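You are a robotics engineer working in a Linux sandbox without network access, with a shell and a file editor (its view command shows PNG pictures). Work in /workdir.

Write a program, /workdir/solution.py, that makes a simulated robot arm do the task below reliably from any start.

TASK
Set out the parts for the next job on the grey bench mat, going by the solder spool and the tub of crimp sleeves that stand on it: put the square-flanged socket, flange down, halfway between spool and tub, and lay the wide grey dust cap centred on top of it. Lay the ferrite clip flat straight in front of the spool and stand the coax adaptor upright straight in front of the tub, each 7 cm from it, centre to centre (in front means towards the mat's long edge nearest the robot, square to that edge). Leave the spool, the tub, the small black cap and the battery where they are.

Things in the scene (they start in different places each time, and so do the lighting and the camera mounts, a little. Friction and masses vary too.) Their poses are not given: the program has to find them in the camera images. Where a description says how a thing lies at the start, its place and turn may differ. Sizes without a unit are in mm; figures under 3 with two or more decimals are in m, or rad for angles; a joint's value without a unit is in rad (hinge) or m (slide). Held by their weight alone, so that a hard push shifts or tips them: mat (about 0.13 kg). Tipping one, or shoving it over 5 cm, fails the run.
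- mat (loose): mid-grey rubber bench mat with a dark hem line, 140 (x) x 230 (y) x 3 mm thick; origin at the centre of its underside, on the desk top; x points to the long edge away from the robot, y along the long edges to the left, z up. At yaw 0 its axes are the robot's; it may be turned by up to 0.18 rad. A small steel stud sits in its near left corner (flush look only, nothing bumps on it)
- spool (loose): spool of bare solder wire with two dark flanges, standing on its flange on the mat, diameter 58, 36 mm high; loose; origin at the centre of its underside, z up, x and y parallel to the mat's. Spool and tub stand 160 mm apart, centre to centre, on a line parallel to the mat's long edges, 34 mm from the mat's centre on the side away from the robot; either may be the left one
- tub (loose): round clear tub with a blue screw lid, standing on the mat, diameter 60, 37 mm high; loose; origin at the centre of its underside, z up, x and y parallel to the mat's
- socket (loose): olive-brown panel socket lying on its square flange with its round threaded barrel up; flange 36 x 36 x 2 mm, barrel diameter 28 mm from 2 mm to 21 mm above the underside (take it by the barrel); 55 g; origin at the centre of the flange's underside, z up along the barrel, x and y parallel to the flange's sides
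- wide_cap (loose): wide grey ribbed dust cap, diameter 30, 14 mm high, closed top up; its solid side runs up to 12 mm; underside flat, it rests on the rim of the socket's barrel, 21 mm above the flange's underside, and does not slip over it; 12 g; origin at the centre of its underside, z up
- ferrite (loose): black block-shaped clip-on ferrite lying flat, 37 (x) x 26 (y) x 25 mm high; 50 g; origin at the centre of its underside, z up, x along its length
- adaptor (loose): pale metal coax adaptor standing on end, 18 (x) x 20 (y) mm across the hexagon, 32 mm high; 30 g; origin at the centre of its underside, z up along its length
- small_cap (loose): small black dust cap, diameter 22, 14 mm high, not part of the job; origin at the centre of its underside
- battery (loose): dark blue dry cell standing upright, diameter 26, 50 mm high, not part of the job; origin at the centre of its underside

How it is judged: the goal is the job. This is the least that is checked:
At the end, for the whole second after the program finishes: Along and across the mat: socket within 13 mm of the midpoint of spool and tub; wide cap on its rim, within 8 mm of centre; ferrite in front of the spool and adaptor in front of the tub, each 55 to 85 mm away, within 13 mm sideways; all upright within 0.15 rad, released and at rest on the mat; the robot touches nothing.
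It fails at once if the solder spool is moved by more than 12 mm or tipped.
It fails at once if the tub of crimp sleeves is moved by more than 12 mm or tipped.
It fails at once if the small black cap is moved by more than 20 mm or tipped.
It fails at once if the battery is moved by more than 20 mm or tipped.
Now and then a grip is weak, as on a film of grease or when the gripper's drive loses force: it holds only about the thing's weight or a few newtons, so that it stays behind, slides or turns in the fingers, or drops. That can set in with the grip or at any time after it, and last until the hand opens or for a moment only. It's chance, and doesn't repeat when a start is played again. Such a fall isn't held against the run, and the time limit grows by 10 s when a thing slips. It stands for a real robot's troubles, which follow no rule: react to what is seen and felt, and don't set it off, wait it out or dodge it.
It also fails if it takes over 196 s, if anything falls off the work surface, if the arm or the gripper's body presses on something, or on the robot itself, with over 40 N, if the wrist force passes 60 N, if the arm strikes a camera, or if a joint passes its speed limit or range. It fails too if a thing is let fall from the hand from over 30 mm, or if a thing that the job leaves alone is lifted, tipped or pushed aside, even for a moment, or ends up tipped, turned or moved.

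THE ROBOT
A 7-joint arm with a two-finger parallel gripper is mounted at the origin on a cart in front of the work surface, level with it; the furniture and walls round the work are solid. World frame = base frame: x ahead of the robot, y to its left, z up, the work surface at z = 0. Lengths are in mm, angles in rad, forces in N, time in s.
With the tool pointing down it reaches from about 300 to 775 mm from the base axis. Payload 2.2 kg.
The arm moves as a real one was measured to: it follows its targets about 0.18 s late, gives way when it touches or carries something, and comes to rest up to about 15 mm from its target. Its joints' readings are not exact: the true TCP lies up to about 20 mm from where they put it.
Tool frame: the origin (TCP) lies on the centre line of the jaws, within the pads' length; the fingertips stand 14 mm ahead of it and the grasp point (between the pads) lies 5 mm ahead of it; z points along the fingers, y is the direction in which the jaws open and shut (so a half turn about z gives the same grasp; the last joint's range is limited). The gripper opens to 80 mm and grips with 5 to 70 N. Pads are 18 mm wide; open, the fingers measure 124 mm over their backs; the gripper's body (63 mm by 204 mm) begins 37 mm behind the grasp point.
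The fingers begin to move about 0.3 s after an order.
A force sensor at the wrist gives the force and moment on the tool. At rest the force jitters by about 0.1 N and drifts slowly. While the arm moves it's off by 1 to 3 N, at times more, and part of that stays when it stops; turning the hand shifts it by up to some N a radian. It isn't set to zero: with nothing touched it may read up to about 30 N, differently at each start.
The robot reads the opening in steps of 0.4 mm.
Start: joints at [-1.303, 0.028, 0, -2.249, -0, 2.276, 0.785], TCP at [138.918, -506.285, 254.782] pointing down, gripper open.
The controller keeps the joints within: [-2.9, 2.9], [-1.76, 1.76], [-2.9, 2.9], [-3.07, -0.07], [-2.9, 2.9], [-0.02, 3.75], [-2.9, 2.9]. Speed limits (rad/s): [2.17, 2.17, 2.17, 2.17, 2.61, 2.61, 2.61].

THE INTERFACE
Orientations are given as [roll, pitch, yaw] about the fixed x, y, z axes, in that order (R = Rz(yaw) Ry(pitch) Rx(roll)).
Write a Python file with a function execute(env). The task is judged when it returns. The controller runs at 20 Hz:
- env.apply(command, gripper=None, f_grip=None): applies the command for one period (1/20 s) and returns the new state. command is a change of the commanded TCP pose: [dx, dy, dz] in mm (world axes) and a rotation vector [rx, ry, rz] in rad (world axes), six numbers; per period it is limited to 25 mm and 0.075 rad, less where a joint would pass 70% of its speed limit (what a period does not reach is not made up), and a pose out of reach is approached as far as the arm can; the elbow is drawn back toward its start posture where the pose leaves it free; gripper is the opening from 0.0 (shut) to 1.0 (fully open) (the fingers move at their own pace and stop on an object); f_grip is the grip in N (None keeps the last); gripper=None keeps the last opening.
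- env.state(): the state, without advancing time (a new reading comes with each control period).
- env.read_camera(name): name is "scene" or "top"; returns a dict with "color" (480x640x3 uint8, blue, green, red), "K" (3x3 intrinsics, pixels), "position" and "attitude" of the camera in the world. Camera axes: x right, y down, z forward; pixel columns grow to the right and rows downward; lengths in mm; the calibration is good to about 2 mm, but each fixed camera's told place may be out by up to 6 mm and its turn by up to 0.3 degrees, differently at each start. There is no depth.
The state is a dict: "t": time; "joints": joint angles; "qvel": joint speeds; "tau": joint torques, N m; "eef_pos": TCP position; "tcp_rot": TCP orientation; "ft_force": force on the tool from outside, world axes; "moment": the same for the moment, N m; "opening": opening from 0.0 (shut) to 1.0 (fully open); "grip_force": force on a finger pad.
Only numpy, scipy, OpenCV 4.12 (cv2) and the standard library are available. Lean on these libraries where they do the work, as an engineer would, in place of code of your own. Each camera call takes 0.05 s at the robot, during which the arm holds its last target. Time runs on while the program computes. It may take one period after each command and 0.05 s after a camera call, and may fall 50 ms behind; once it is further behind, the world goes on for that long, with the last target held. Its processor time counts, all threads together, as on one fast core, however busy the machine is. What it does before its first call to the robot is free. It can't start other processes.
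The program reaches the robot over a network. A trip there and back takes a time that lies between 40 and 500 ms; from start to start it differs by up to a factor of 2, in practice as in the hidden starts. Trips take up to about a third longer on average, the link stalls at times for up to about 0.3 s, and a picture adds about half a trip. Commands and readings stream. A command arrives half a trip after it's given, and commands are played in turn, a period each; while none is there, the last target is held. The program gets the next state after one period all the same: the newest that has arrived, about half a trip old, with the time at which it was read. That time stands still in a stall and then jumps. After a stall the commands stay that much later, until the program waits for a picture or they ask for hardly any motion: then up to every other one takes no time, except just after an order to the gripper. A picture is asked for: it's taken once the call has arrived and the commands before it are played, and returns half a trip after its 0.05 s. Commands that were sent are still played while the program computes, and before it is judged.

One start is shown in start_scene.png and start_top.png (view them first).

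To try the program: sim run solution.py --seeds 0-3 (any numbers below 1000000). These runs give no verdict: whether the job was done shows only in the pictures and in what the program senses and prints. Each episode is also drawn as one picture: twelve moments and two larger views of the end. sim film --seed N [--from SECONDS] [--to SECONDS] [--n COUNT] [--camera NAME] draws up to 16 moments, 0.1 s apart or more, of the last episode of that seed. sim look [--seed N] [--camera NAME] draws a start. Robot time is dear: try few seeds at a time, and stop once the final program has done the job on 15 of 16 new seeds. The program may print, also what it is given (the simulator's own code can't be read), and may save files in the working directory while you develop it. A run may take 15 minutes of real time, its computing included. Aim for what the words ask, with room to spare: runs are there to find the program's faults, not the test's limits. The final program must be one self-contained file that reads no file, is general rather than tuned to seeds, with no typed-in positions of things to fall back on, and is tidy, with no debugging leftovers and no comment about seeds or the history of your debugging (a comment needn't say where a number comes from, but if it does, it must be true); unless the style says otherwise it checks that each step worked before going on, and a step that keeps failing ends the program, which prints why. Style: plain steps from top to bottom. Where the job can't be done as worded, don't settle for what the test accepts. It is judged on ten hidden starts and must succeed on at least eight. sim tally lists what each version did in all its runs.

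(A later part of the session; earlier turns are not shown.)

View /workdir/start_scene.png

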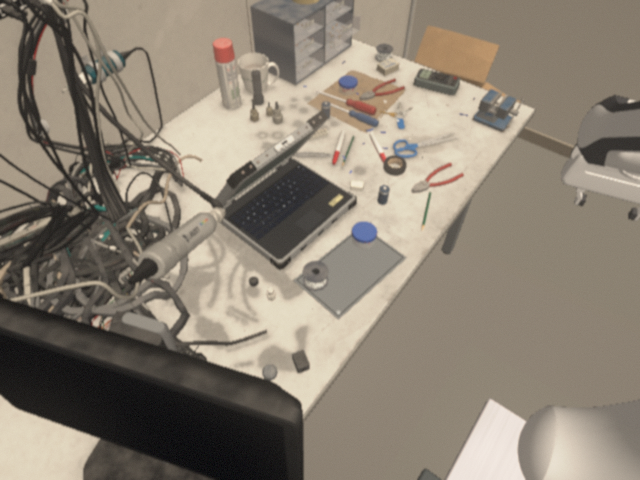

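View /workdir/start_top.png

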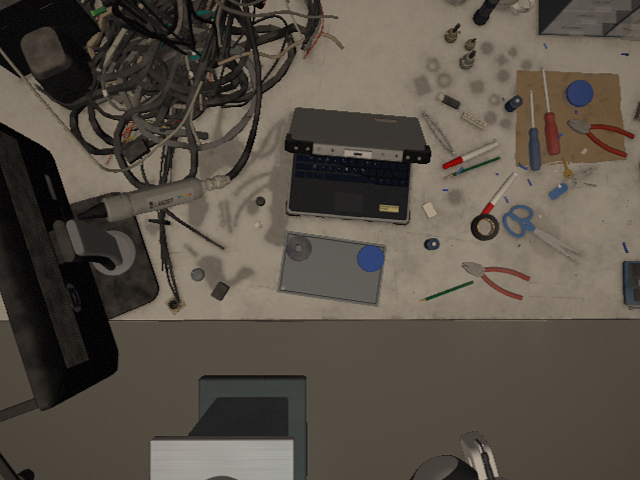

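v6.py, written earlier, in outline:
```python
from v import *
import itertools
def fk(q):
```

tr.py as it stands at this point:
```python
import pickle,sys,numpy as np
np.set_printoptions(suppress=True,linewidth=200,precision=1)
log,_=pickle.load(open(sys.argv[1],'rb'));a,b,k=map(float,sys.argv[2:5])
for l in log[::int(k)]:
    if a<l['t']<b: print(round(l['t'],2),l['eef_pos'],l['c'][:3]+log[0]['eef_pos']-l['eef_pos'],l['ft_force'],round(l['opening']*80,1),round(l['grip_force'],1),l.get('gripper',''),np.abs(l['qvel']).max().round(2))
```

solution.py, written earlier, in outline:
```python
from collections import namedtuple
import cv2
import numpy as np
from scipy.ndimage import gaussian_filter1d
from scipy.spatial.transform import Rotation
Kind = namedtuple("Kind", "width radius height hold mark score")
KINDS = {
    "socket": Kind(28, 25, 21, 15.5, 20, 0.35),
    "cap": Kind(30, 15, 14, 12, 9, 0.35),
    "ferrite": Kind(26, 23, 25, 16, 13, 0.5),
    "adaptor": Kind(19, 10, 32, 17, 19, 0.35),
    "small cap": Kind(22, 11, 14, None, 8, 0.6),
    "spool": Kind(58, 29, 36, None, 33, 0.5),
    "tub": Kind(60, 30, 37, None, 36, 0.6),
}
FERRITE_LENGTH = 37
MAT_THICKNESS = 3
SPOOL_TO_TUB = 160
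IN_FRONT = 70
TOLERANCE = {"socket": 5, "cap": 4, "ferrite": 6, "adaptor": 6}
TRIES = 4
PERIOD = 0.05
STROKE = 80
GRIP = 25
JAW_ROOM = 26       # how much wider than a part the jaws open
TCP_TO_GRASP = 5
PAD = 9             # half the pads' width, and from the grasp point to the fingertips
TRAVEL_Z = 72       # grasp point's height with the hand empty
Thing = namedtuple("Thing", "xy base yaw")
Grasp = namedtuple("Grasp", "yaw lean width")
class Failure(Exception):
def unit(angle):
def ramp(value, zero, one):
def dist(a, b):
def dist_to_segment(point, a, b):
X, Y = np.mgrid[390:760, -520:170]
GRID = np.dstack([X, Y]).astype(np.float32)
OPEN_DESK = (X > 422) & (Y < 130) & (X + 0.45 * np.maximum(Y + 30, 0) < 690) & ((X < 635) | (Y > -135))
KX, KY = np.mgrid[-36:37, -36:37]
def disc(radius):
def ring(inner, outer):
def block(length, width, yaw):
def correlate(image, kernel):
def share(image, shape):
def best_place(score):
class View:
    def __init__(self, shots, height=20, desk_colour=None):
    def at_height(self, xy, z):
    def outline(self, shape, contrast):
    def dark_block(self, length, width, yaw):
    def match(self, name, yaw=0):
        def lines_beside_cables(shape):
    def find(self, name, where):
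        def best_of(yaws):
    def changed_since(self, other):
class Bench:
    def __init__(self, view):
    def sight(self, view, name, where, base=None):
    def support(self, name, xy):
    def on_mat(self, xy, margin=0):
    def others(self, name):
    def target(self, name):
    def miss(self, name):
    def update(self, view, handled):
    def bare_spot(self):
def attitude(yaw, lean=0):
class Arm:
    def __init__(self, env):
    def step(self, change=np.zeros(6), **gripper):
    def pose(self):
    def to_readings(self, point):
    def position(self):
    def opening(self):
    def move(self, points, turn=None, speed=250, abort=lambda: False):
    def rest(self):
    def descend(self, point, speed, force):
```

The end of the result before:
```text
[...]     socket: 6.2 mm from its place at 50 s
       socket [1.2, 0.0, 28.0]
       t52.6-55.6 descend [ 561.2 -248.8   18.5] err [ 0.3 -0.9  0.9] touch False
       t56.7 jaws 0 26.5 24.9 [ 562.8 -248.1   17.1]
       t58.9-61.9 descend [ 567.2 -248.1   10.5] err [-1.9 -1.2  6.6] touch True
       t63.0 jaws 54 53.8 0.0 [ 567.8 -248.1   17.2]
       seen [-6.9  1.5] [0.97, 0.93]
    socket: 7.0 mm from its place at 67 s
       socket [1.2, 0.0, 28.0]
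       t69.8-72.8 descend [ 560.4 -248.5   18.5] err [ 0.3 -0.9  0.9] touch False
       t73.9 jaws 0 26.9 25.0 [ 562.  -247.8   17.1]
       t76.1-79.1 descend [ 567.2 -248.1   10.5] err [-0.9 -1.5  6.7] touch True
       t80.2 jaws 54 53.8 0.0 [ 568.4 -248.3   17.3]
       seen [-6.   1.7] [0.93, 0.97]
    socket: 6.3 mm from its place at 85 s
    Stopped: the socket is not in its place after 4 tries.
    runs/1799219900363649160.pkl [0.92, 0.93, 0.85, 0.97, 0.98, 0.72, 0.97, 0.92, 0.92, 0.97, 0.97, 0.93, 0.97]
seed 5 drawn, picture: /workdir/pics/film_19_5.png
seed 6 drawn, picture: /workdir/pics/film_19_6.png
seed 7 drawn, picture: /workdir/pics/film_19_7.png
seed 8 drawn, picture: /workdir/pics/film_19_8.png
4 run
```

```bash
cd /workdir; cat solution.py > ex3.py; cat >> ex3.py <<'E'
import pickle
def execute(env):
    arm=Arm(env);out=[];touch=[];first=env.read_camera('top');arm.jaws(0,wait=False)
    for p,yaw,lean in [((500,-280,90),1.0,1.15),((500,-280,90),1.0,.8),((500,-280,90),2.0,.9),((500,-280,90),1.,0),((500,-280,90),-.5,0),((500,-280,90),-1.9,.8),((500,-280,90),-1.3,.8),((500,-280,110),-.5,0),((560,-280,120),-.46,.65),((560,-280,120),0,.7),((560,-150,120),-.26,.65),((560,-150,120),-.26,0),((560,-150,100),-1.7,.75),((560,-150,100),0,0),((560,-50,100),1.4,1.15),((460,-50,100),1.4,1.15),((460,0,100),1.4,1.0)]:
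        arm.move([np.array(p,float)],attitude(yaw,lean));arm.rest()
        if lean:
            s=env.read_camera('top');arm.step();out.append((s,arm.state,yaw,lean))
    pickle.dump((first,out),open('ex3.pkl','wb'))
E
sim run ex3.py --seeds 6; cat > fit.py <<'E'
from v6 import *
import solution as S
from scipy.optimize import least_squares
first,out=pickle.load(open('ex3.pkl','rb'))
dc=S.View([first]).desk_colour
obs=[];ims=[]
for c,s,yaw,lean in out:
    R=Rot.from_euler('xyz',s['tcp_rot']);g=s['eef_pos']+R.apply([0,0,5])
    v=S.View([c],g[2]-8,dc);d,sc=S.best_place(v.dark_block(18*(np.cos(lean)+np.sin(lean))-2,15,yaw)*(S.dist(S.GRID,g[:2])<35))
    print(g.round(),yaw,lean,s['joints'].round(2),(d-g[:2]).round(1),round(sc,2));obs.append((s['joints'],v,d,sc))
    im=cv2.getRectSubPix(v.colour.astype('f4'),(81,81),(d[1]+520,d[0]-390))[::-1,::-1]
    im=cv2.resize(np.clip(im*150,0,255).astype(np.uint8),(280,280),interpolation=cv2.INTER_CUBIC);cv2.circle(im,(140,140),2,(0,0,255),-1);ims.append(im)
cv2.imwrite('a.png',np.vstack([np.hstack((ims+[ims[0]*0]*9)[j:j+6]) for j in (0,6)]))
def gp(q): T=fk(q)[-1];return T[:3,3]+T[:3,2]*210.6
def res(x):
    r=[]
    for q,v,d,sc in obs:
        if sc<.6: continue
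        p=gp(q+x[:7]);r+=list(p[:2]+x[7:9]-v.at_height(d,p[2]))
    q=np.array([-0.57,0.53,0.04,-2.18,-0.06,2.71,-0.89])
    return np.r_[r,gp(q+x[:7])[2]-gp(q)[2]+8.3,x[:7]/.03,x[7:]/7]
f=least_squares(res,np.zeros(9),x_scale=[.01]*7+[5,5]);print(f.x.round(4));print(f.fun.round(1))
E
python3 fit.py
```

View /workdir/a.png

```text
seed 6: ran (49.59 s)
  peaks (forces smoothed over 0.04 s; joint_speed as a share of its limit): {'wrist_N': 1.74, 'joint_speed': 0.71}
seed 6 drawn, picture: /workdir/pics/film_20_6.png
1 run
[ 499. -275.   92.] 1.0 1.15 [-1.16  0.71  0.41 -1.94  0.94  2.01 -1.68] [1.1 7.5] 0.84
[ 507. -280.   89.] 1.0 0.8 [-1.06  0.61  0.39 -1.99  0.8   2.25 -1.57] [-0.4  8.3] 0.92
[ 499. -276.   91.] 2.0 0.9 [-0.86  0.91  0.29 -1.38  0.19  1.49 -1.84] [-0.4  8.3] 0.88
[ 496. -276.   88.] -1.9 0.8 [ 0.61  0.84 -0.96 -2.15 -0.2   2.59  2.66] [-7.   2.6] 0.89
[ 503. -281.   91.] -1.3 0.8 [ 0.68  0.92 -1.09 -2.36 -0.37  3.23  2.43] [-7.  -0.3] 0.88
[ 561. -278.  118.] -0.46 0.65 [-0.47  0.5  -0.01 -2.3  -0.07  3.44  0.85] [-3.9  4.2] 0.44
[ 558. -275.  122.] 0 0.7 [-1.23  0.65  0.62 -2.27 -0.55  3.36  0.56] [-2.9  5.9] 0.89
[ 565. -151.  113.] -0.26 0.65 [-0.37  0.46  0.15 -2.43  0.16  3.53  0.6 ] [-6.   4.6] 0.65
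[ 556. -150.   99.] -1.7 0.75 [ 0.65  0.68 -0.79 -2.1  -0.45  2.49  2.81] [-7.9  2.2] 0.88
[558. -46.  95.] 1.4 1.15 [-1.14  0.87  0.82 -2.02  0.63  2.21 -1.52] [-3.2  9.3] 0.7
[465. -50.  95.] 1.4 1.15 [-1.21  0.65  0.76 -2.28  0.79  2.16 -1.73] [-3.5  7.8] 0.9
[464.   0.  95.] 1.4 1.0 [-0.99  0.49  0.69 -2.38  0.96  2.28 -1.75] [-5.2  7.9] 0.94
[ 0.0028  0.0115  0.0102 -0.0045  0.0144 -0.0016 -0.     -3.3096 -2.7849]
[-0.8 -0.4 -0.2 -0.3 -0.3  0.2 -0.  -0.9  0.2 -0.   1.2  0.1 -0.7 -0.3  0.2  0.3  0.2 -0.   0.2  0.8 -0.1  0.6  0.6  0.1  0.4  0.3 -0.1  0.5 -0.1 -0.  -0.5 -0.4]
```

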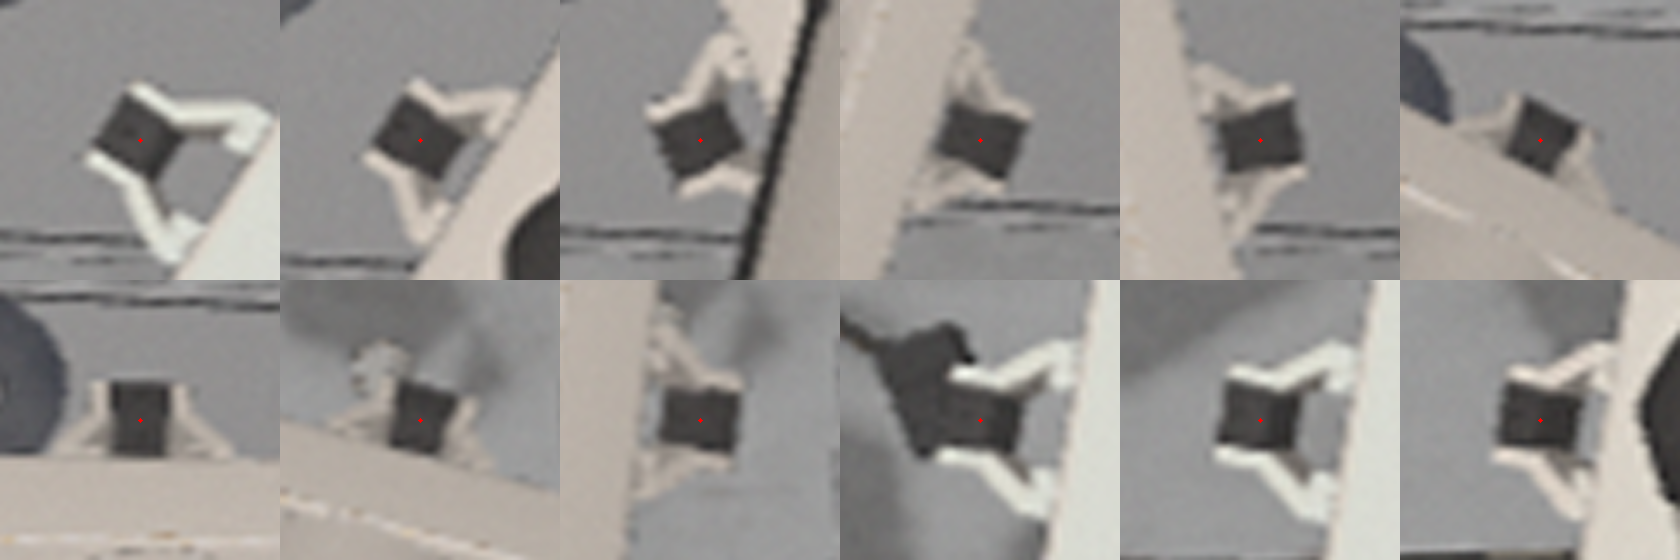

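```bash
cd /workdir; cat >> fit.py <<'E'
log,shots=pickle.load(open('runs/1799219895973985651.pkl','rb'))
T=np.array([l['t'] for l in log]);Q=[log[np.searchsorted(T,t)]['joints'] for t in (22.6,29.7,58.4,75.1)]+[np.array(q) for q in ([-0.21,0.47,0.23,-2.31,0.39,2.75,-1.15],[-.1,.75,0,-1.7,0,2.45,0])]
pred=lambda x:np.array([gp(q+x[:7])+np.r_[x[7:9],0] for q in Q])
full=pred(f.x);print(np.round(Q,2));print(full.round(1),'\nseen: 460.5 -143.7 | 557.9 -293.8 | 557.5 -298.7')
allobs=obs
for sub in ([1,3,11],[0,3,10],[1,3,10],[1,3,11,6],[3,11],[1,11]):
    obs=[allobs[i] for i in sub];g=least_squares(res,np.zeros(9),x_scale=[.01]*7+[5,5]);print(sub,(pred(g.x)-full).round(1).tolist())
E
python3 fit.py | tail -20
```

```text
[-0.8 -0.4 -0.2 -0.3 -0.3  0.2 -0.  -0.9  0.2 -0.   1.2  0.1 -0.7 -0.3  0.2  0.3  0.2 -0.   0.2  0.8 -0.1  0.6  0.6  0.1  0.4  0.3 -0.1  0.5 -0.1 -0.  -0.5 -0.4]
[[-0.29  0.46 -0.02 -2.41  0.05  2.88 -0.07]
 [-0.54  0.73  0.05 -1.82 -0.06  2.54 -1.21]
 [-0.54  0.74  0.04 -1.82 -0.04  2.56 -1.22]
 [-0.54  0.74  0.04 -1.82 -0.05  2.56 -1.22]
 [-0.21  0.47  0.23 -2.31  0.39  2.75 -1.15]
 [-0.1   0.75  0.   -1.7   0.    2.45  0.  ]]
[[ 458.3 -143.5   15.6]
 [ 559.1 -295.2   18.9]
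 [ 558.7 -299.3   16.8]
 [ 559.  -299.3   16.9]
 [ 505.1   33.3   34.8]
 [ 660.9  -59.6   44.7]] 
seen: 460.5 -143.7 | 557.9 -293.8 | 557.5 -298.7
[1, 3, 11] [[1.4, 1.7, -0.2], [1.7, 1.1, -0.7], [1.7, 1.1, -0.7], [1.7, 1.1, -0.7], [1.5, 0.1, -0.4], [2.0, 0.4, -0.9]]
[0, 3, 10] [[1.3, 1.6, -0.2], [2.5, 1.3, -0.6], [2.5, 1.3, -0.6], [2.5, 1.3, -0.6], [0.4, 0.4, -0.1], [1.2, 1.3, -0.9]]
[1, 3, 10] [[1.5, 2.0, -0.4], [1.7, 0.8, -0.6], [1.6, 0.8, -0.6], [1.7, 0.9, -0.6], [0.8, 1.2, -0.0], [1.0, 0.7, -0.8]]
[1, 3, 11, 6] [[-0.6, -0.3, -0.1], [-0.1, 0.8, -0.6], [-0.1, 0.8, -0.6], [-0.1, 0.8, -0.6], [-0.1, -0.8, -0.7], [0.4, 0.8, -0.6]]
[3, 11] [[0.7, 1.2, -0.2], [-0.3, -0.0, -0.7], [-0.4, -0.0, -0.7], [-0.4, 0.0, -0.7], [1.9, -0.0, -0.6], [1.6, -0.9, -0.8]]
[1, 11] [[1.6, 0.1, -0.3], [1.2, -0.7, -0.7], [1.2, -0.7, -0.6], [1.2, -0.6, -0.6], [1.8, -0.9, -0.7], [1.9, -1.6, -0.6]]
```

```bash
cd /workdir; python3 tr.py runs/1799219911031191340.pkl 25.2 31.8 3;echo;python3 tr.py runs/1799219911031191340.pkl 54.6 64 5; echo; python3 tr.py runs/1799219902238294611.pkl 43.5 48 2;  echo; python3 tr.py runs/1799219895973985651.pkl 39.8 42 2
```

```text
25.32 [ 531.9 -262.1   80.3] [33.5 -9.7 -6.6] [ 2.  -7.5 -1.6] 26.5 24.8  0.56
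25.47 [ 551.  -263.3   79. ] [14.3 -8.4 -5.3] [ 3.  -7.4 -1.7] 26.5 24.8  0.36
25.62 [ 558.9 -265.6   76.3] [ 6.5 -6.2 -2.6] [ 1.6 -7.2 -1.3] 26.5 24.8  0.13
25.77 [ 560.8 -266.5   74.6] [ 4.6 -5.3 -1. ] [ 1.3 -7.4 -1.4] 26.5 24.8  0.03
25.92 [ 561.3 -266.7   74.7] [ 4.1 -5.1 -1. ] [ 1.  -7.4 -1.6] 26.5 24.8  0.01
26.07 [ 561.5 -266.8   74.9] [ 4.6 -5.9 -2.4] [ 1.2 -7.5 -1.4] 26.5 24.8  0.01
26.22 [ 561.6 -266.5   74.9] [ 5.2 -7.1 -3.6] [ 1.4 -7.2 -1.4] 26.5 24.8  0.0
26.37 [ 561.7 -266.3   74.9] [ 5.8 -8.3 -4.7] [ 1.5 -7.1 -1.6] 26.5 24.8  0.02
26.52 [ 561.8 -266.8   74.6] [ 6.3 -8.8 -5.6] [ 1.5 -6.9 -1.5] 26.5 24.8  0.03
26.67 [ 562.3 -267.7   73.6] [ 6.4 -8.7 -6.2] [ 1.5 -6.9 -1.2] 26.5 24.8  0.04
26.82 [ 562.8 -268.6   72.3] [ 6.4 -8.5 -7.3] [ 0.6 -7.4 -1.2] 26.5 24.8  0.04
26.97 [ 563.5 -269.6   71.1] [ 6.2 -7.9 -9.1] [ 1.3 -7.3 -1.6] 26.5 24.8  0.04
27.12 [ 564.1 -270.6   69.6] [  5.9  -7.3 -10.7] [ 1.7 -7.5 -1.2] 26.5 24.8  0.04
27.27 [ 564.6 -271.4   67.6] [  5.6  -6.7 -11.6] [ 0.9 -7.2 -1.5] 26.5 24.8  0.05
27.42 [ 564.8 -271.9   64.8] [  5.5  -6.2 -11.8] [ 1.5 -7.5 -1.6] 26.5 24.8  0.05
27.57 [ 564.9 -272.2   61.7] [  5.5  -5.8 -11.7] [ 1.8 -7.3 -1.1] 26.5 24.8  0.05
27.72 [ 564.8 -272.4   58.7] [  5.7  -5.6 -11.7] [ 1.2 -7.5 -1.5] 26.5 24.8  0.05
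27.87 [ 564.7 -272.4   55.9] [  5.9  -5.5 -11.9] [ 1.2 -7.5 -1.9] 26.5 24.8  0.04
28.02 [ 564.5 -272.4   53.1] [  6.3  -5.3 -12.1] [ 1.5 -7.3 -0.9] 26.5 24.8  0.04
28.17 [ 564.2 -272.3   50.4] [  6.7  -5.3 -12.4] [ 1.1 -7.3 -1.7] 26.5 24.8  0.04
28.32 [ 564.3 -272.3   47.6] [  6.9  -5.2 -12.6] [ 1.9 -7.2 -1.7] 26.5 24.8  0.04
28.47 [ 564.4 -272.3   44.6] [  7.   -5.2 -12.6] [ 1.1 -7.4 -1.5] 26.5 24.8  0.05
28.62 [ 564.5 -272.3   41.6] [  7.1  -5.1 -12.6] [ 0.8 -7.4 -1.4] 26.5 24.8  0.06
28.77 [ 564.7 -272.4   38.6] [  7.1  -4.9 -12.5] [ 0.5 -7.5 -1.5] 26.5 24.8  0.06
28.92 [ 564.8 -272.3   35.6] [  7.1  -4.8 -12. ] [ 1.2 -7.5 -1.5] 26.5 24.8  0.05
29.07 [ 564.9 -272.3   32.6] [  7.1  -4.7 -11. ] [ 1.7 -7.9 -2.3] 26.5 24.8  0.05
29.22 [ 565.2 -272.2   29.8] [ 6.9 -4.8 -9.7] [ 0.6 -6.5  3.6] 26.5 25.0  0.03
29.37 [ 565.9 -272.5   29.9] [  6.2  -4.3 -10.8] [ 0.3 -7.1  2.1] 26.5 24.9  0.02
29.52 [ 566.2 -272.6   29.8] [-0.2  0.  -0. ] [ 0.6 -7.2  2. ] 26.5 24.9 0.675 0.01
29.67 [ 566.3 -272.7   29.8] [-0.4  0.1 -0. ] [ 0.1 -7.2  2.9] 26.5 24.9  0.01
29.82 [ 566.5 -272.7   29.8] [-0.5  0.2 -0. ] [-0.2 -7.5  3.2] 26.5 24.9  0.01
29.97 [ 566.8 -272.5   30. ] [-0.9 -0.1 -0.2] [ 1.  -8.   0.4] 26.5 24.9  0.01
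30.12 [ 567.1 -272.1   30. ] [-1.1 -0.5 -0.2] [ 1.3 -7.2 -1. ] 28.4 0.0  0.01
30.27 [ 567.4 -271.4   30. ] [-1.5 -1.2 -0.2] [ 1.4 -7.3 -0.6] 41.3 0.0  0.01
30.42 [ 567.6 -271.1   30. ] [-1.6 -1.5 -0.2] [ 1.6 -7.3 -0.9] 53.1 0.0  0.0
30.57 [ 567.5 -271.2   30. ] [-1.5 -1.4 -0.2] [ 1.7 -7.1 -0.9] 53.8 0.0  0.0
30.72 [ 567.4 -271.2   30. ] [-1.5 -1.3  0.5] [ 1.6 -7.2 -1. ] 53.8 0.0  0.0
30.87 [ 567.5 -271.2   30. ] [-1.4 -1.2  7.2] [ 1.5 -7.1 -0.9] 53.8 0.0  0.0
31.02 [ 567.5 -271.2   30. ] [-1.  -0.9 21.7] [ 1.7 -7.2 -1.1] 53.8 0.0  0.0
31.17 [ 567.5 -271.2   30. ] [-0.6 -0.5 38.2] [ 1.6 -7.2 -1. ] 53.8 0.0  0.0
31.32 [ 568.2 -271.5   31.6] [-0.9  0.1 51.2] [ 1.8 -7.5 -1.5] 53.8 0.0  0.05
31.47 [ 571.  -272.7   41. ] [-3.6  1.5 48.5] [ 1.5 -7.5 -2.2] 53.8 0.0  0.16
31.62 [ 573.5 -273.6   57.6] [-6.2  2.4 32.5] [ 0.9 -8.1 -2. ] 53.8 0.0  0.23
31.77 [ 575.3 -274.    75.4] [-11.7   2.9  14.7] [ 1.7 -8.5 -1.5] 53.8 0.0  0.2

54.71 [ 555.6 -264.6   80.9] [  4.2  -7.4 -21.7] [ 0.5 -7.6 -1. ] 53.8 0.0  0.12
54.84 [ 554.4 -263.8   71.4] [  5.5  -8.1 -12.2] [ 0.6 -6.7 -0.8] 53.8 0.0  0.16
55.21 [ 555.4 -264.1   61. ] [ 4.4 -7.9 -1.8] [ 1.2 -7.3 -1.2] 53.8 0.0  0.02
55.46 [ 556.2 -264.6   61.7] [ 3.8 -7.9 -2.5] [ 1.  -7.2 -1.3] 53.8 0.0  0.0
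55.71 [ 556.1 -264.7   61.7] [ 5.  -9.9 -2.5] [ 0.8 -7.1 -1.1] 53.8 0.0  0.0
55.96 [ 555.8 -265.3   61.7] [  6.5 -11.4  -2.6] [ 0.6 -7.1 -0.9] 53.8 0.0  0.01
56.21 [ 556.2 -266.9   62.4] [  7.4 -11.6  -4.6] [ 0.5 -7.1 -0.8] 53.8 0.0  0.04
56.46 [ 557.1 -269.1   63. ] [  7.4 -10.8 -10.2] [ 0.9 -7.1 -0.9] 53.8 0.0  0.04
56.71 [ 558.2 -271.1   62.4] [  7.1  -9.4 -17.1] [ 0.9 -7.3 -0.9] 53.8 0.0  0.04
56.96 [ 558.9 -272.5   59.7] [  6.8  -8.  -21.9] [ 1.1 -7.  -1. ] 53.8 0.0  0.05
57.21 [ 559.2 -273.4   53.2] [  6.7  -6.9 -22.7] [ 1.1 -7.2 -0.8] 53.8 0.0  0.08
57.46 [ 559.6 -273.9   45.2] [  6.5  -5.8 -20.2] [ 0.9 -7.1 -0.6] 53.8 0.0  0.07
57.71 [ 559.9 -274.2   37.8] [  6.3  -4.9 -16. ] [ 0.7 -7.4 -0.6] 53.8 0.0  0.07
57.96 [ 560.  -274.1   31.1] [  6.2  -4.3 -10.3] [ 0.5 -7.4 -1.5] 53.8 0.0  0.05
58.21 [ 560.3 -274.2   27.6] [ 5.8 -3.6 -6. ] [ 0.3 -7.1 -0. ] 53.8 0.5  0.01
58.46 [ 560.4 -274.2   27.5] [ 5.6 -2.9 -4.7] [-0.3 -6.6  1. ] 53.8 1.0  0.01
58.7 [ 560.3 -274.2   27.5] [ 5.5 -2.2 -3.4] [-0.7 -6.7  1.3] 53.8 1.2  0.0
58.96 [ 560.5 -274.2   27.5] [ 5.2 -1.5 -2.2] [-0.3 -7.3  0.3] 53.8 0.6  0.0
59.21 [ 561.1 -273.7   27.6] [ 4.4 -1.3 -1.1] [ 1.3 -7.  -0.7] 53.8 0.0  0.01
59.46 [ 561.9 -272.6   27.7] [ 3.1 -2.1 -0. ] [ 0.7 -7.3 -0.9] 53.8 0.0  0.01
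59.71 [ 562.1 -272.3   27.7] [ 2.3 -2.2  1.2] [ 0.7 -7.3 -0.8] 53.8 0.0  0.01
59.96 [ 562.2 -272.1   27.8] [ 1.4 -2.4  2.3] [ 0.5 -6.7 -0.8] 53.8 0.0  0.01
60.21 [ 562.2 -272.1   27.7] [ 0.8 -2.3  3.5] [ 1.  -6.9 -0.6] 53.8 0.0  0.01
60.46 [ 562.1 -272.4   27.8] [ 0.2 -2.   4.7] [ 0.6 -7.1 -0.8] 53.8 0.0  0.01
60.71 [ 561.9 -272.6   27.7] [-0.3 -1.6  5.9] [ 0.5 -7.  -1.1] 53.8 0.0  0.0
60.96 [ 561.9 -272.9   27.9] [-0.8 -1.1  6.9] [ 0.5 -7.3 -0.9] 53.8 0.0  0.0
61.21 [ 562.2 -273.3   28.9] [-1.8 -0.4  6.9] [ 0.6 -7.2 -0.6] 53.8 0.0  0.01
61.46 [ 562.7 -273.6   30. ] [-3.1  0.4  6.5] [ 0.5 -7.1 -1. ] 53.8 0.0  0.01
61.71 [ 563.1 -273.8   31. ] [-4.3  1.1  5.9] [ 0.5 -7.2 -1. ] 53.8 0.0  0.01
61.96 [ 563.4 -273.9   31.7] [-5.7  1.8  5.3] [ 0.8 -7.3 -1.1] 53.8 0.0  0.0
62.21 [ 563.6 -274.    32. ] [-6.9  2.4  4.9] [ 0.5 -7.1 -1.3] 53.8 0.0  0.0
62.46 [ 563.6 -273.9   32.1] [-8.1  3.   4.8] [ 0.6 -7.2 -1.1] 53.8 0.0  0.0
62.71 [ 563.7 -273.8   32.1] [-9.3  3.5  4.6] [ 0.7 -7.3 -1.1] 53.8 0.0  0.0
62.96 [ 563.4 -273.7   31.9] [-10.1   3.9   4.7] [ 0.9 -7.2 -1. ] 53.8 0.0  0.01
63.21 [ 562.4 -273.2   31.4] [-10.2   3.8   5.2] [ 0.8 -7.4 -0.9] 53.8 0.0  0.01
63.46 [ 561.4 -272.6   31.3] [ 0.2 -0.2  0. ] [ 0.9 -7.2 -0.8] 53.8 0.0  0.01
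63.71 [ 560.3 -272.1   31.2] [ 1.3 -0.7  0.1] [ 0.8 -7.6 -1. ] 53.8 0.0  0.01
63.96 [ 559.6 -271.8   31.3] [ 2.  -1.   0.1] [ 0.9 -7.2 -1. ] 53.8 0.0  0.01

43.62 [ 553.2 -275.6   46.7] [-6.2 -0.3  4.8] [-0.7 -4.8 -0.7] 26.9 25.0  0.02
43.72 [ 553.2 -275.6   46.7] [-6.6 -0.3  4.3] [-0.4 -4.5 -0.7] 26.9 25.0  0.01
43.82 [ 553.2 -275.6   46.7] [-7.3 -0.3  3.4] [-0.3 -4.7 -0.5] 26.9 25.0  0.0
43.92 [ 553.2 -275.6   46.7] [-8.1 -0.4  2.6] [-0.4 -4.7 -0.6] 26.9 25.0  0.01
44.02 [ 553.2 -275.6   46.7] [-8.8 -0.4  1.7] [-0.5 -4.6 -0.8] 26.9 25.0  0.01
44.12 [ 553.2 -275.6   46.7] [-9.6 -0.5  0.8] [-0.4 -4.7 -0.6] 26.9 25.0  0.01
44.22 [ 553.2 -275.6   46.7] [-10.3  -0.5  -0.1] [-0.3 -4.7 -0.6] 26.9 25.0  0.0
44.32 [ 553.2 -275.6   46.7] [-11.1  -0.5  -1. ] [-0.2 -4.8 -0.4] 26.9 25.0  0.01
44.42 [ 552.9 -275.4   46.5] [-11.5  -0.7  -1.7] [-0.3 -4.6  0.2] 26.9 25.0  0.03
44.52 [ 552.3 -275.2   46. ] [-11.7  -1.   -2.2] [-0.3 -4.9  0.2] 26.9 25.0  0.03
44.62 [ 551.7 -274.8   45.3] [-11.7  -1.5  -2.9] [-0.2 -4.6 -0. ] 26.9 25.0  0.04
44.72 [ 551.1 -274.4   44.5] [-11.6  -2.   -3.8] [-0.3 -5.  -0.8] 26.9 25.0  0.04
44.82 [ 550.4 -274.    43.7] [-11.4  -2.6  -4.8] [-0.3 -4.6 -0.3] 26.9 25.0  0.04
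44.92 [ 549.8 -273.7   43. ] [-11.2  -3.2  -6.1] [-0.5 -4.9 -0.3] 26.9 25.0  0.04
45.02 [ 549.1 -273.4   42.2] [-10.8  -3.7  -7.4] [-0.3 -4.9 -0.5] 26.9 25.0  0.04
45.12 [ 548.4 -273.2   41.5] [-10.3  -4.2  -8.6] [-0.5 -4.9 -0.2] 26.9 25.0  0.04
45.22 [ 547.5 -273.2   40.7] [-9.6 -4.5 -9.8] [-0.2 -5.  -0.5] 26.9 25.0  0.04
45.32 [ 546.6 -273.3   40. ] [ -8.8  -4.8 -11.1] [-0.  -4.8  0.1] 26.9 25.0  0.04
45.42 [ 545.7 -273.4   39.2] [ -7.8  -5.  -12.2] [-0.3 -4.8  0.3] 26.9 25.0  0.04
45.52 [ 544.7 -273.4   38.3] [ -6.6  -5.3 -13.2] [ 0.  -4.9 -1. ] 26.9 25.0  0.04
45.62 [ 543.8 -273.4   37.5] [ -5.4  -5.5 -14.1] [ 0.2 -5.2 -0.1] 26.9 25.0  0.04
45.72 [ 543.  -273.5   36.6] [ -4.2  -5.8 -15. ] [ 0.1 -4.9 -0.4] 26.9 25.0  0.04
45.82 [ 542.3 -273.7   35.5] [ -3.   -5.9 -15.3] [-0.3 -5.1  0. ] 26.9 25.0  0.04
45.92 [ 541.9 -273.9   33.8] [ -2.   -5.9 -15. ] [ 0.1 -5.   0. ] 26.9 25.0  0.04
46.02 [ 541.3 -274.2   31.7] [ -0.8  -5.8 -14.2] [-0.2 -4.4  0.7] 26.9 25.0  0.04
46.12 [ 540.8 -274.3   29.6] [  0.3  -6.  -13. ] [-0.1 -4.7  0.2] 26.9 25.0  0.04
46.22 [ 541.  -274.5   29.4] [  0.9  -5.9 -13.4] [-0.5 -4.5  1.8] 26.9 25.0  0.01
46.32 [ 541.1 -274.6   29.3] [  1.5  -6.  -14.1] [-0.8 -4.3  2.7] 26.9 25.0  0.01
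46.42 [ 541.1 -274.7   29.3] [-0.   0.1 -0.1] [-0.8 -4.3  3.9] 26.9 25.1 0.675 0.01
46.52 [ 541.1 -274.8   29.3] [-0.   0.2 -0. ] [-0.7 -4.2  4.5] 26.9 25.1  0.0
46.62 [ 541.2 -274.9   29.3] [-0.1  0.3 -0.1] [-0.8 -4.1  5.1] 26.9 25.1  0.0
46.72 [ 541.2 -274.9   29.2] [-0.1  0.3 -0. ] [-1.  -4.2  5.6] 26.9 25.1  0.0
46.82 [ 541.2 -274.9   29.2] [-0.1  0.3 -0. ] [-1.2 -4.   6. ] 26.9 25.1  0.0
46.92 [ 541.2 -274.9   29.3] [-0.1  0.3 -0. ] [-1.1 -4.1  6.2] 26.9 25.1  0.01
47.02 [ 541.3 -274.9   29.4] [-0.2  0.3 -0.2] [-0.5 -5.   2.6] 26.9 25.0  0.0
47.12 [ 541.3 -274.9   29.4] [-0.2  0.3 -0.2] [-0.6 -5.   2.4] 26.9 25.0  0.0
47.22 [ 541.3 -274.9   29.4] [-0.2  0.3 -0.2] [-0.7 -5.1  2.4] 26.9 25.0  0.0
47.32 [ 541.3 -274.8   29.4] [-0.3  0.2 -0.2] [-0.1 -5.3  1. ] 33.2 0.0  0.01
47.42 [ 541.4 -274.7   29.4] [-0.3  0.1 -0.1] [-0.3 -5.1  0.4] 42.4 0.0  0.01
47.52 [ 541.5 -274.5   29.4] [-0.4 -0.1 -0.1] [-0.3 -5.   0.1] 51.6 0.0  0.0
47.62 [ 541.5 -274.4   29.3] [-0.4 -0.2 -0.1] [-0.1 -4.8  0.1] 53.8 0.0  0.01
47.72 [ 541.5 -274.4   29.4] [-0.5 -0.2 -0.1] [ 0.3 -5.1  0.4] 53.8 0.0  0.01
47.82 [ 541.6 -274.2   29.3] [-0.5 -0.4  0. ] [-0.1 -5.   0.3] 53.8 0.0  0.01
47.92 [ 541.7 -274.2   29.4] [-0.6 -0.4  1.7] [-0.2 -4.9  0.3] 53.8 0.0  0.0

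39.86 [ 557.9 -301.3   30.6] [-1.6 -1.5  2.2] [-4.8  4.1  0.9] 35.8 0.0  0.01
39.96 [ 557.9 -301.4   30.7] [-1.6 -1.3  2.2] [-4.5  4.1  0.5] 26.9 24.9  0.01
40.06 [ 557.9 -301.4   30.6] [-1.6 -1.3  2.2] [-4.5  4.   0.5] 26.5 24.8  0.01
40.15 [ 558.  -301.4   30.8] [-1.7 -1.3  2.1] [-4.6  4.2  2. ] 26.9 6.4  0.01
40.26 [ 558.1 -301.4   30.9] [-1.7 -1.2  3.2] [-4.6  4.4  1.8] 27.3 4.0  0.01
40.36 [ 558.1 -301.4   30.9] [-1.4 -1.   7.1] [-4.7  4.4  1.9] 27.3 4.0  0.01
40.46 [ 558.1 -301.4   30.9] [-0.9 -0.6 13.6] [-4.7  4.4  1.8] 27.3 4.0  0.01
40.56 [ 558.1 -301.4   31. ] [-0.5 -0.3 20. ] [-4.7  4.4  1.2] 27.3 4.0  0.01
40.66 [ 558.3 -301.5   31.5] [-0.5  0.  23.3] [-4.4  4.8  0.8] 27.3 4.0  0.02
40.76 [ 559.5 -302.    34. ] [-1.6  0.6 22. ] [-4.6  4.1 -0.1] 26.5 4.0  0.06
40.86 [ 561.  -302.6   38.9] [-3.1  1.2 17.3] [-4.2  4.7  1.1] 25.8 4.0  0.1
40.96 [ 562.3 -302.9   45.1] [-4.4  1.5 11.1] [-3.6  4.   1.7] 24.3 4.0  0.11
41.06 [ 563.2 -303.    50.4] [-5.3  1.6  5.7] [-4.1  4.3  0.7] 10.7 0.0  0.07
41.16 [ 563.7 -302.9   53.2] [-5.8  1.5  3. ] [-4.1  4.   0.8] 1.5 0.0  0.03
41.26 [ 563.7 -302.9   53.5] [-5.8  1.5  2.7] [-3.9  4.1  0.2] 0.4 0.0  0.01
41.36 [ 563.5 -302.9   53.5] [-5.6  1.5  2.7] [-4.   4.2  0.5] 0.4 0.0  0.01
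41.46 [ 563.4 -303.    53.4] [-5.5  1.6  2.8] [-4.1  4.1  0.8] 0.4 0.0  0.0
41.55 [ 563.4 -303.    53.4] [-5.5  1.6  2.7] [-4.2  4.1  0.7] 0.4 0.0  0.0
41.66 [ 563.4 -303.    53.4] [-5.5  1.6  2.8] [-4.3  4.   0.5] 0.4 0.0  0.0
41.76 [ 563.4 -303.    53.4] [-5.5  1.6  2.7] [-4.1  4.2  0.6] 0.4 0.0  0.0
41.86 [ 563.4 -303.    53.4] [-5.5  1.6  2.8] [-4.1  4.2  0.7] 0.4 0.0  0.0
41.96 [ 563.4 -303.    53.4] [-5.5  1.6  2.7] [-4.3  4.2  0.7] 4.4 0.0  0.0
```

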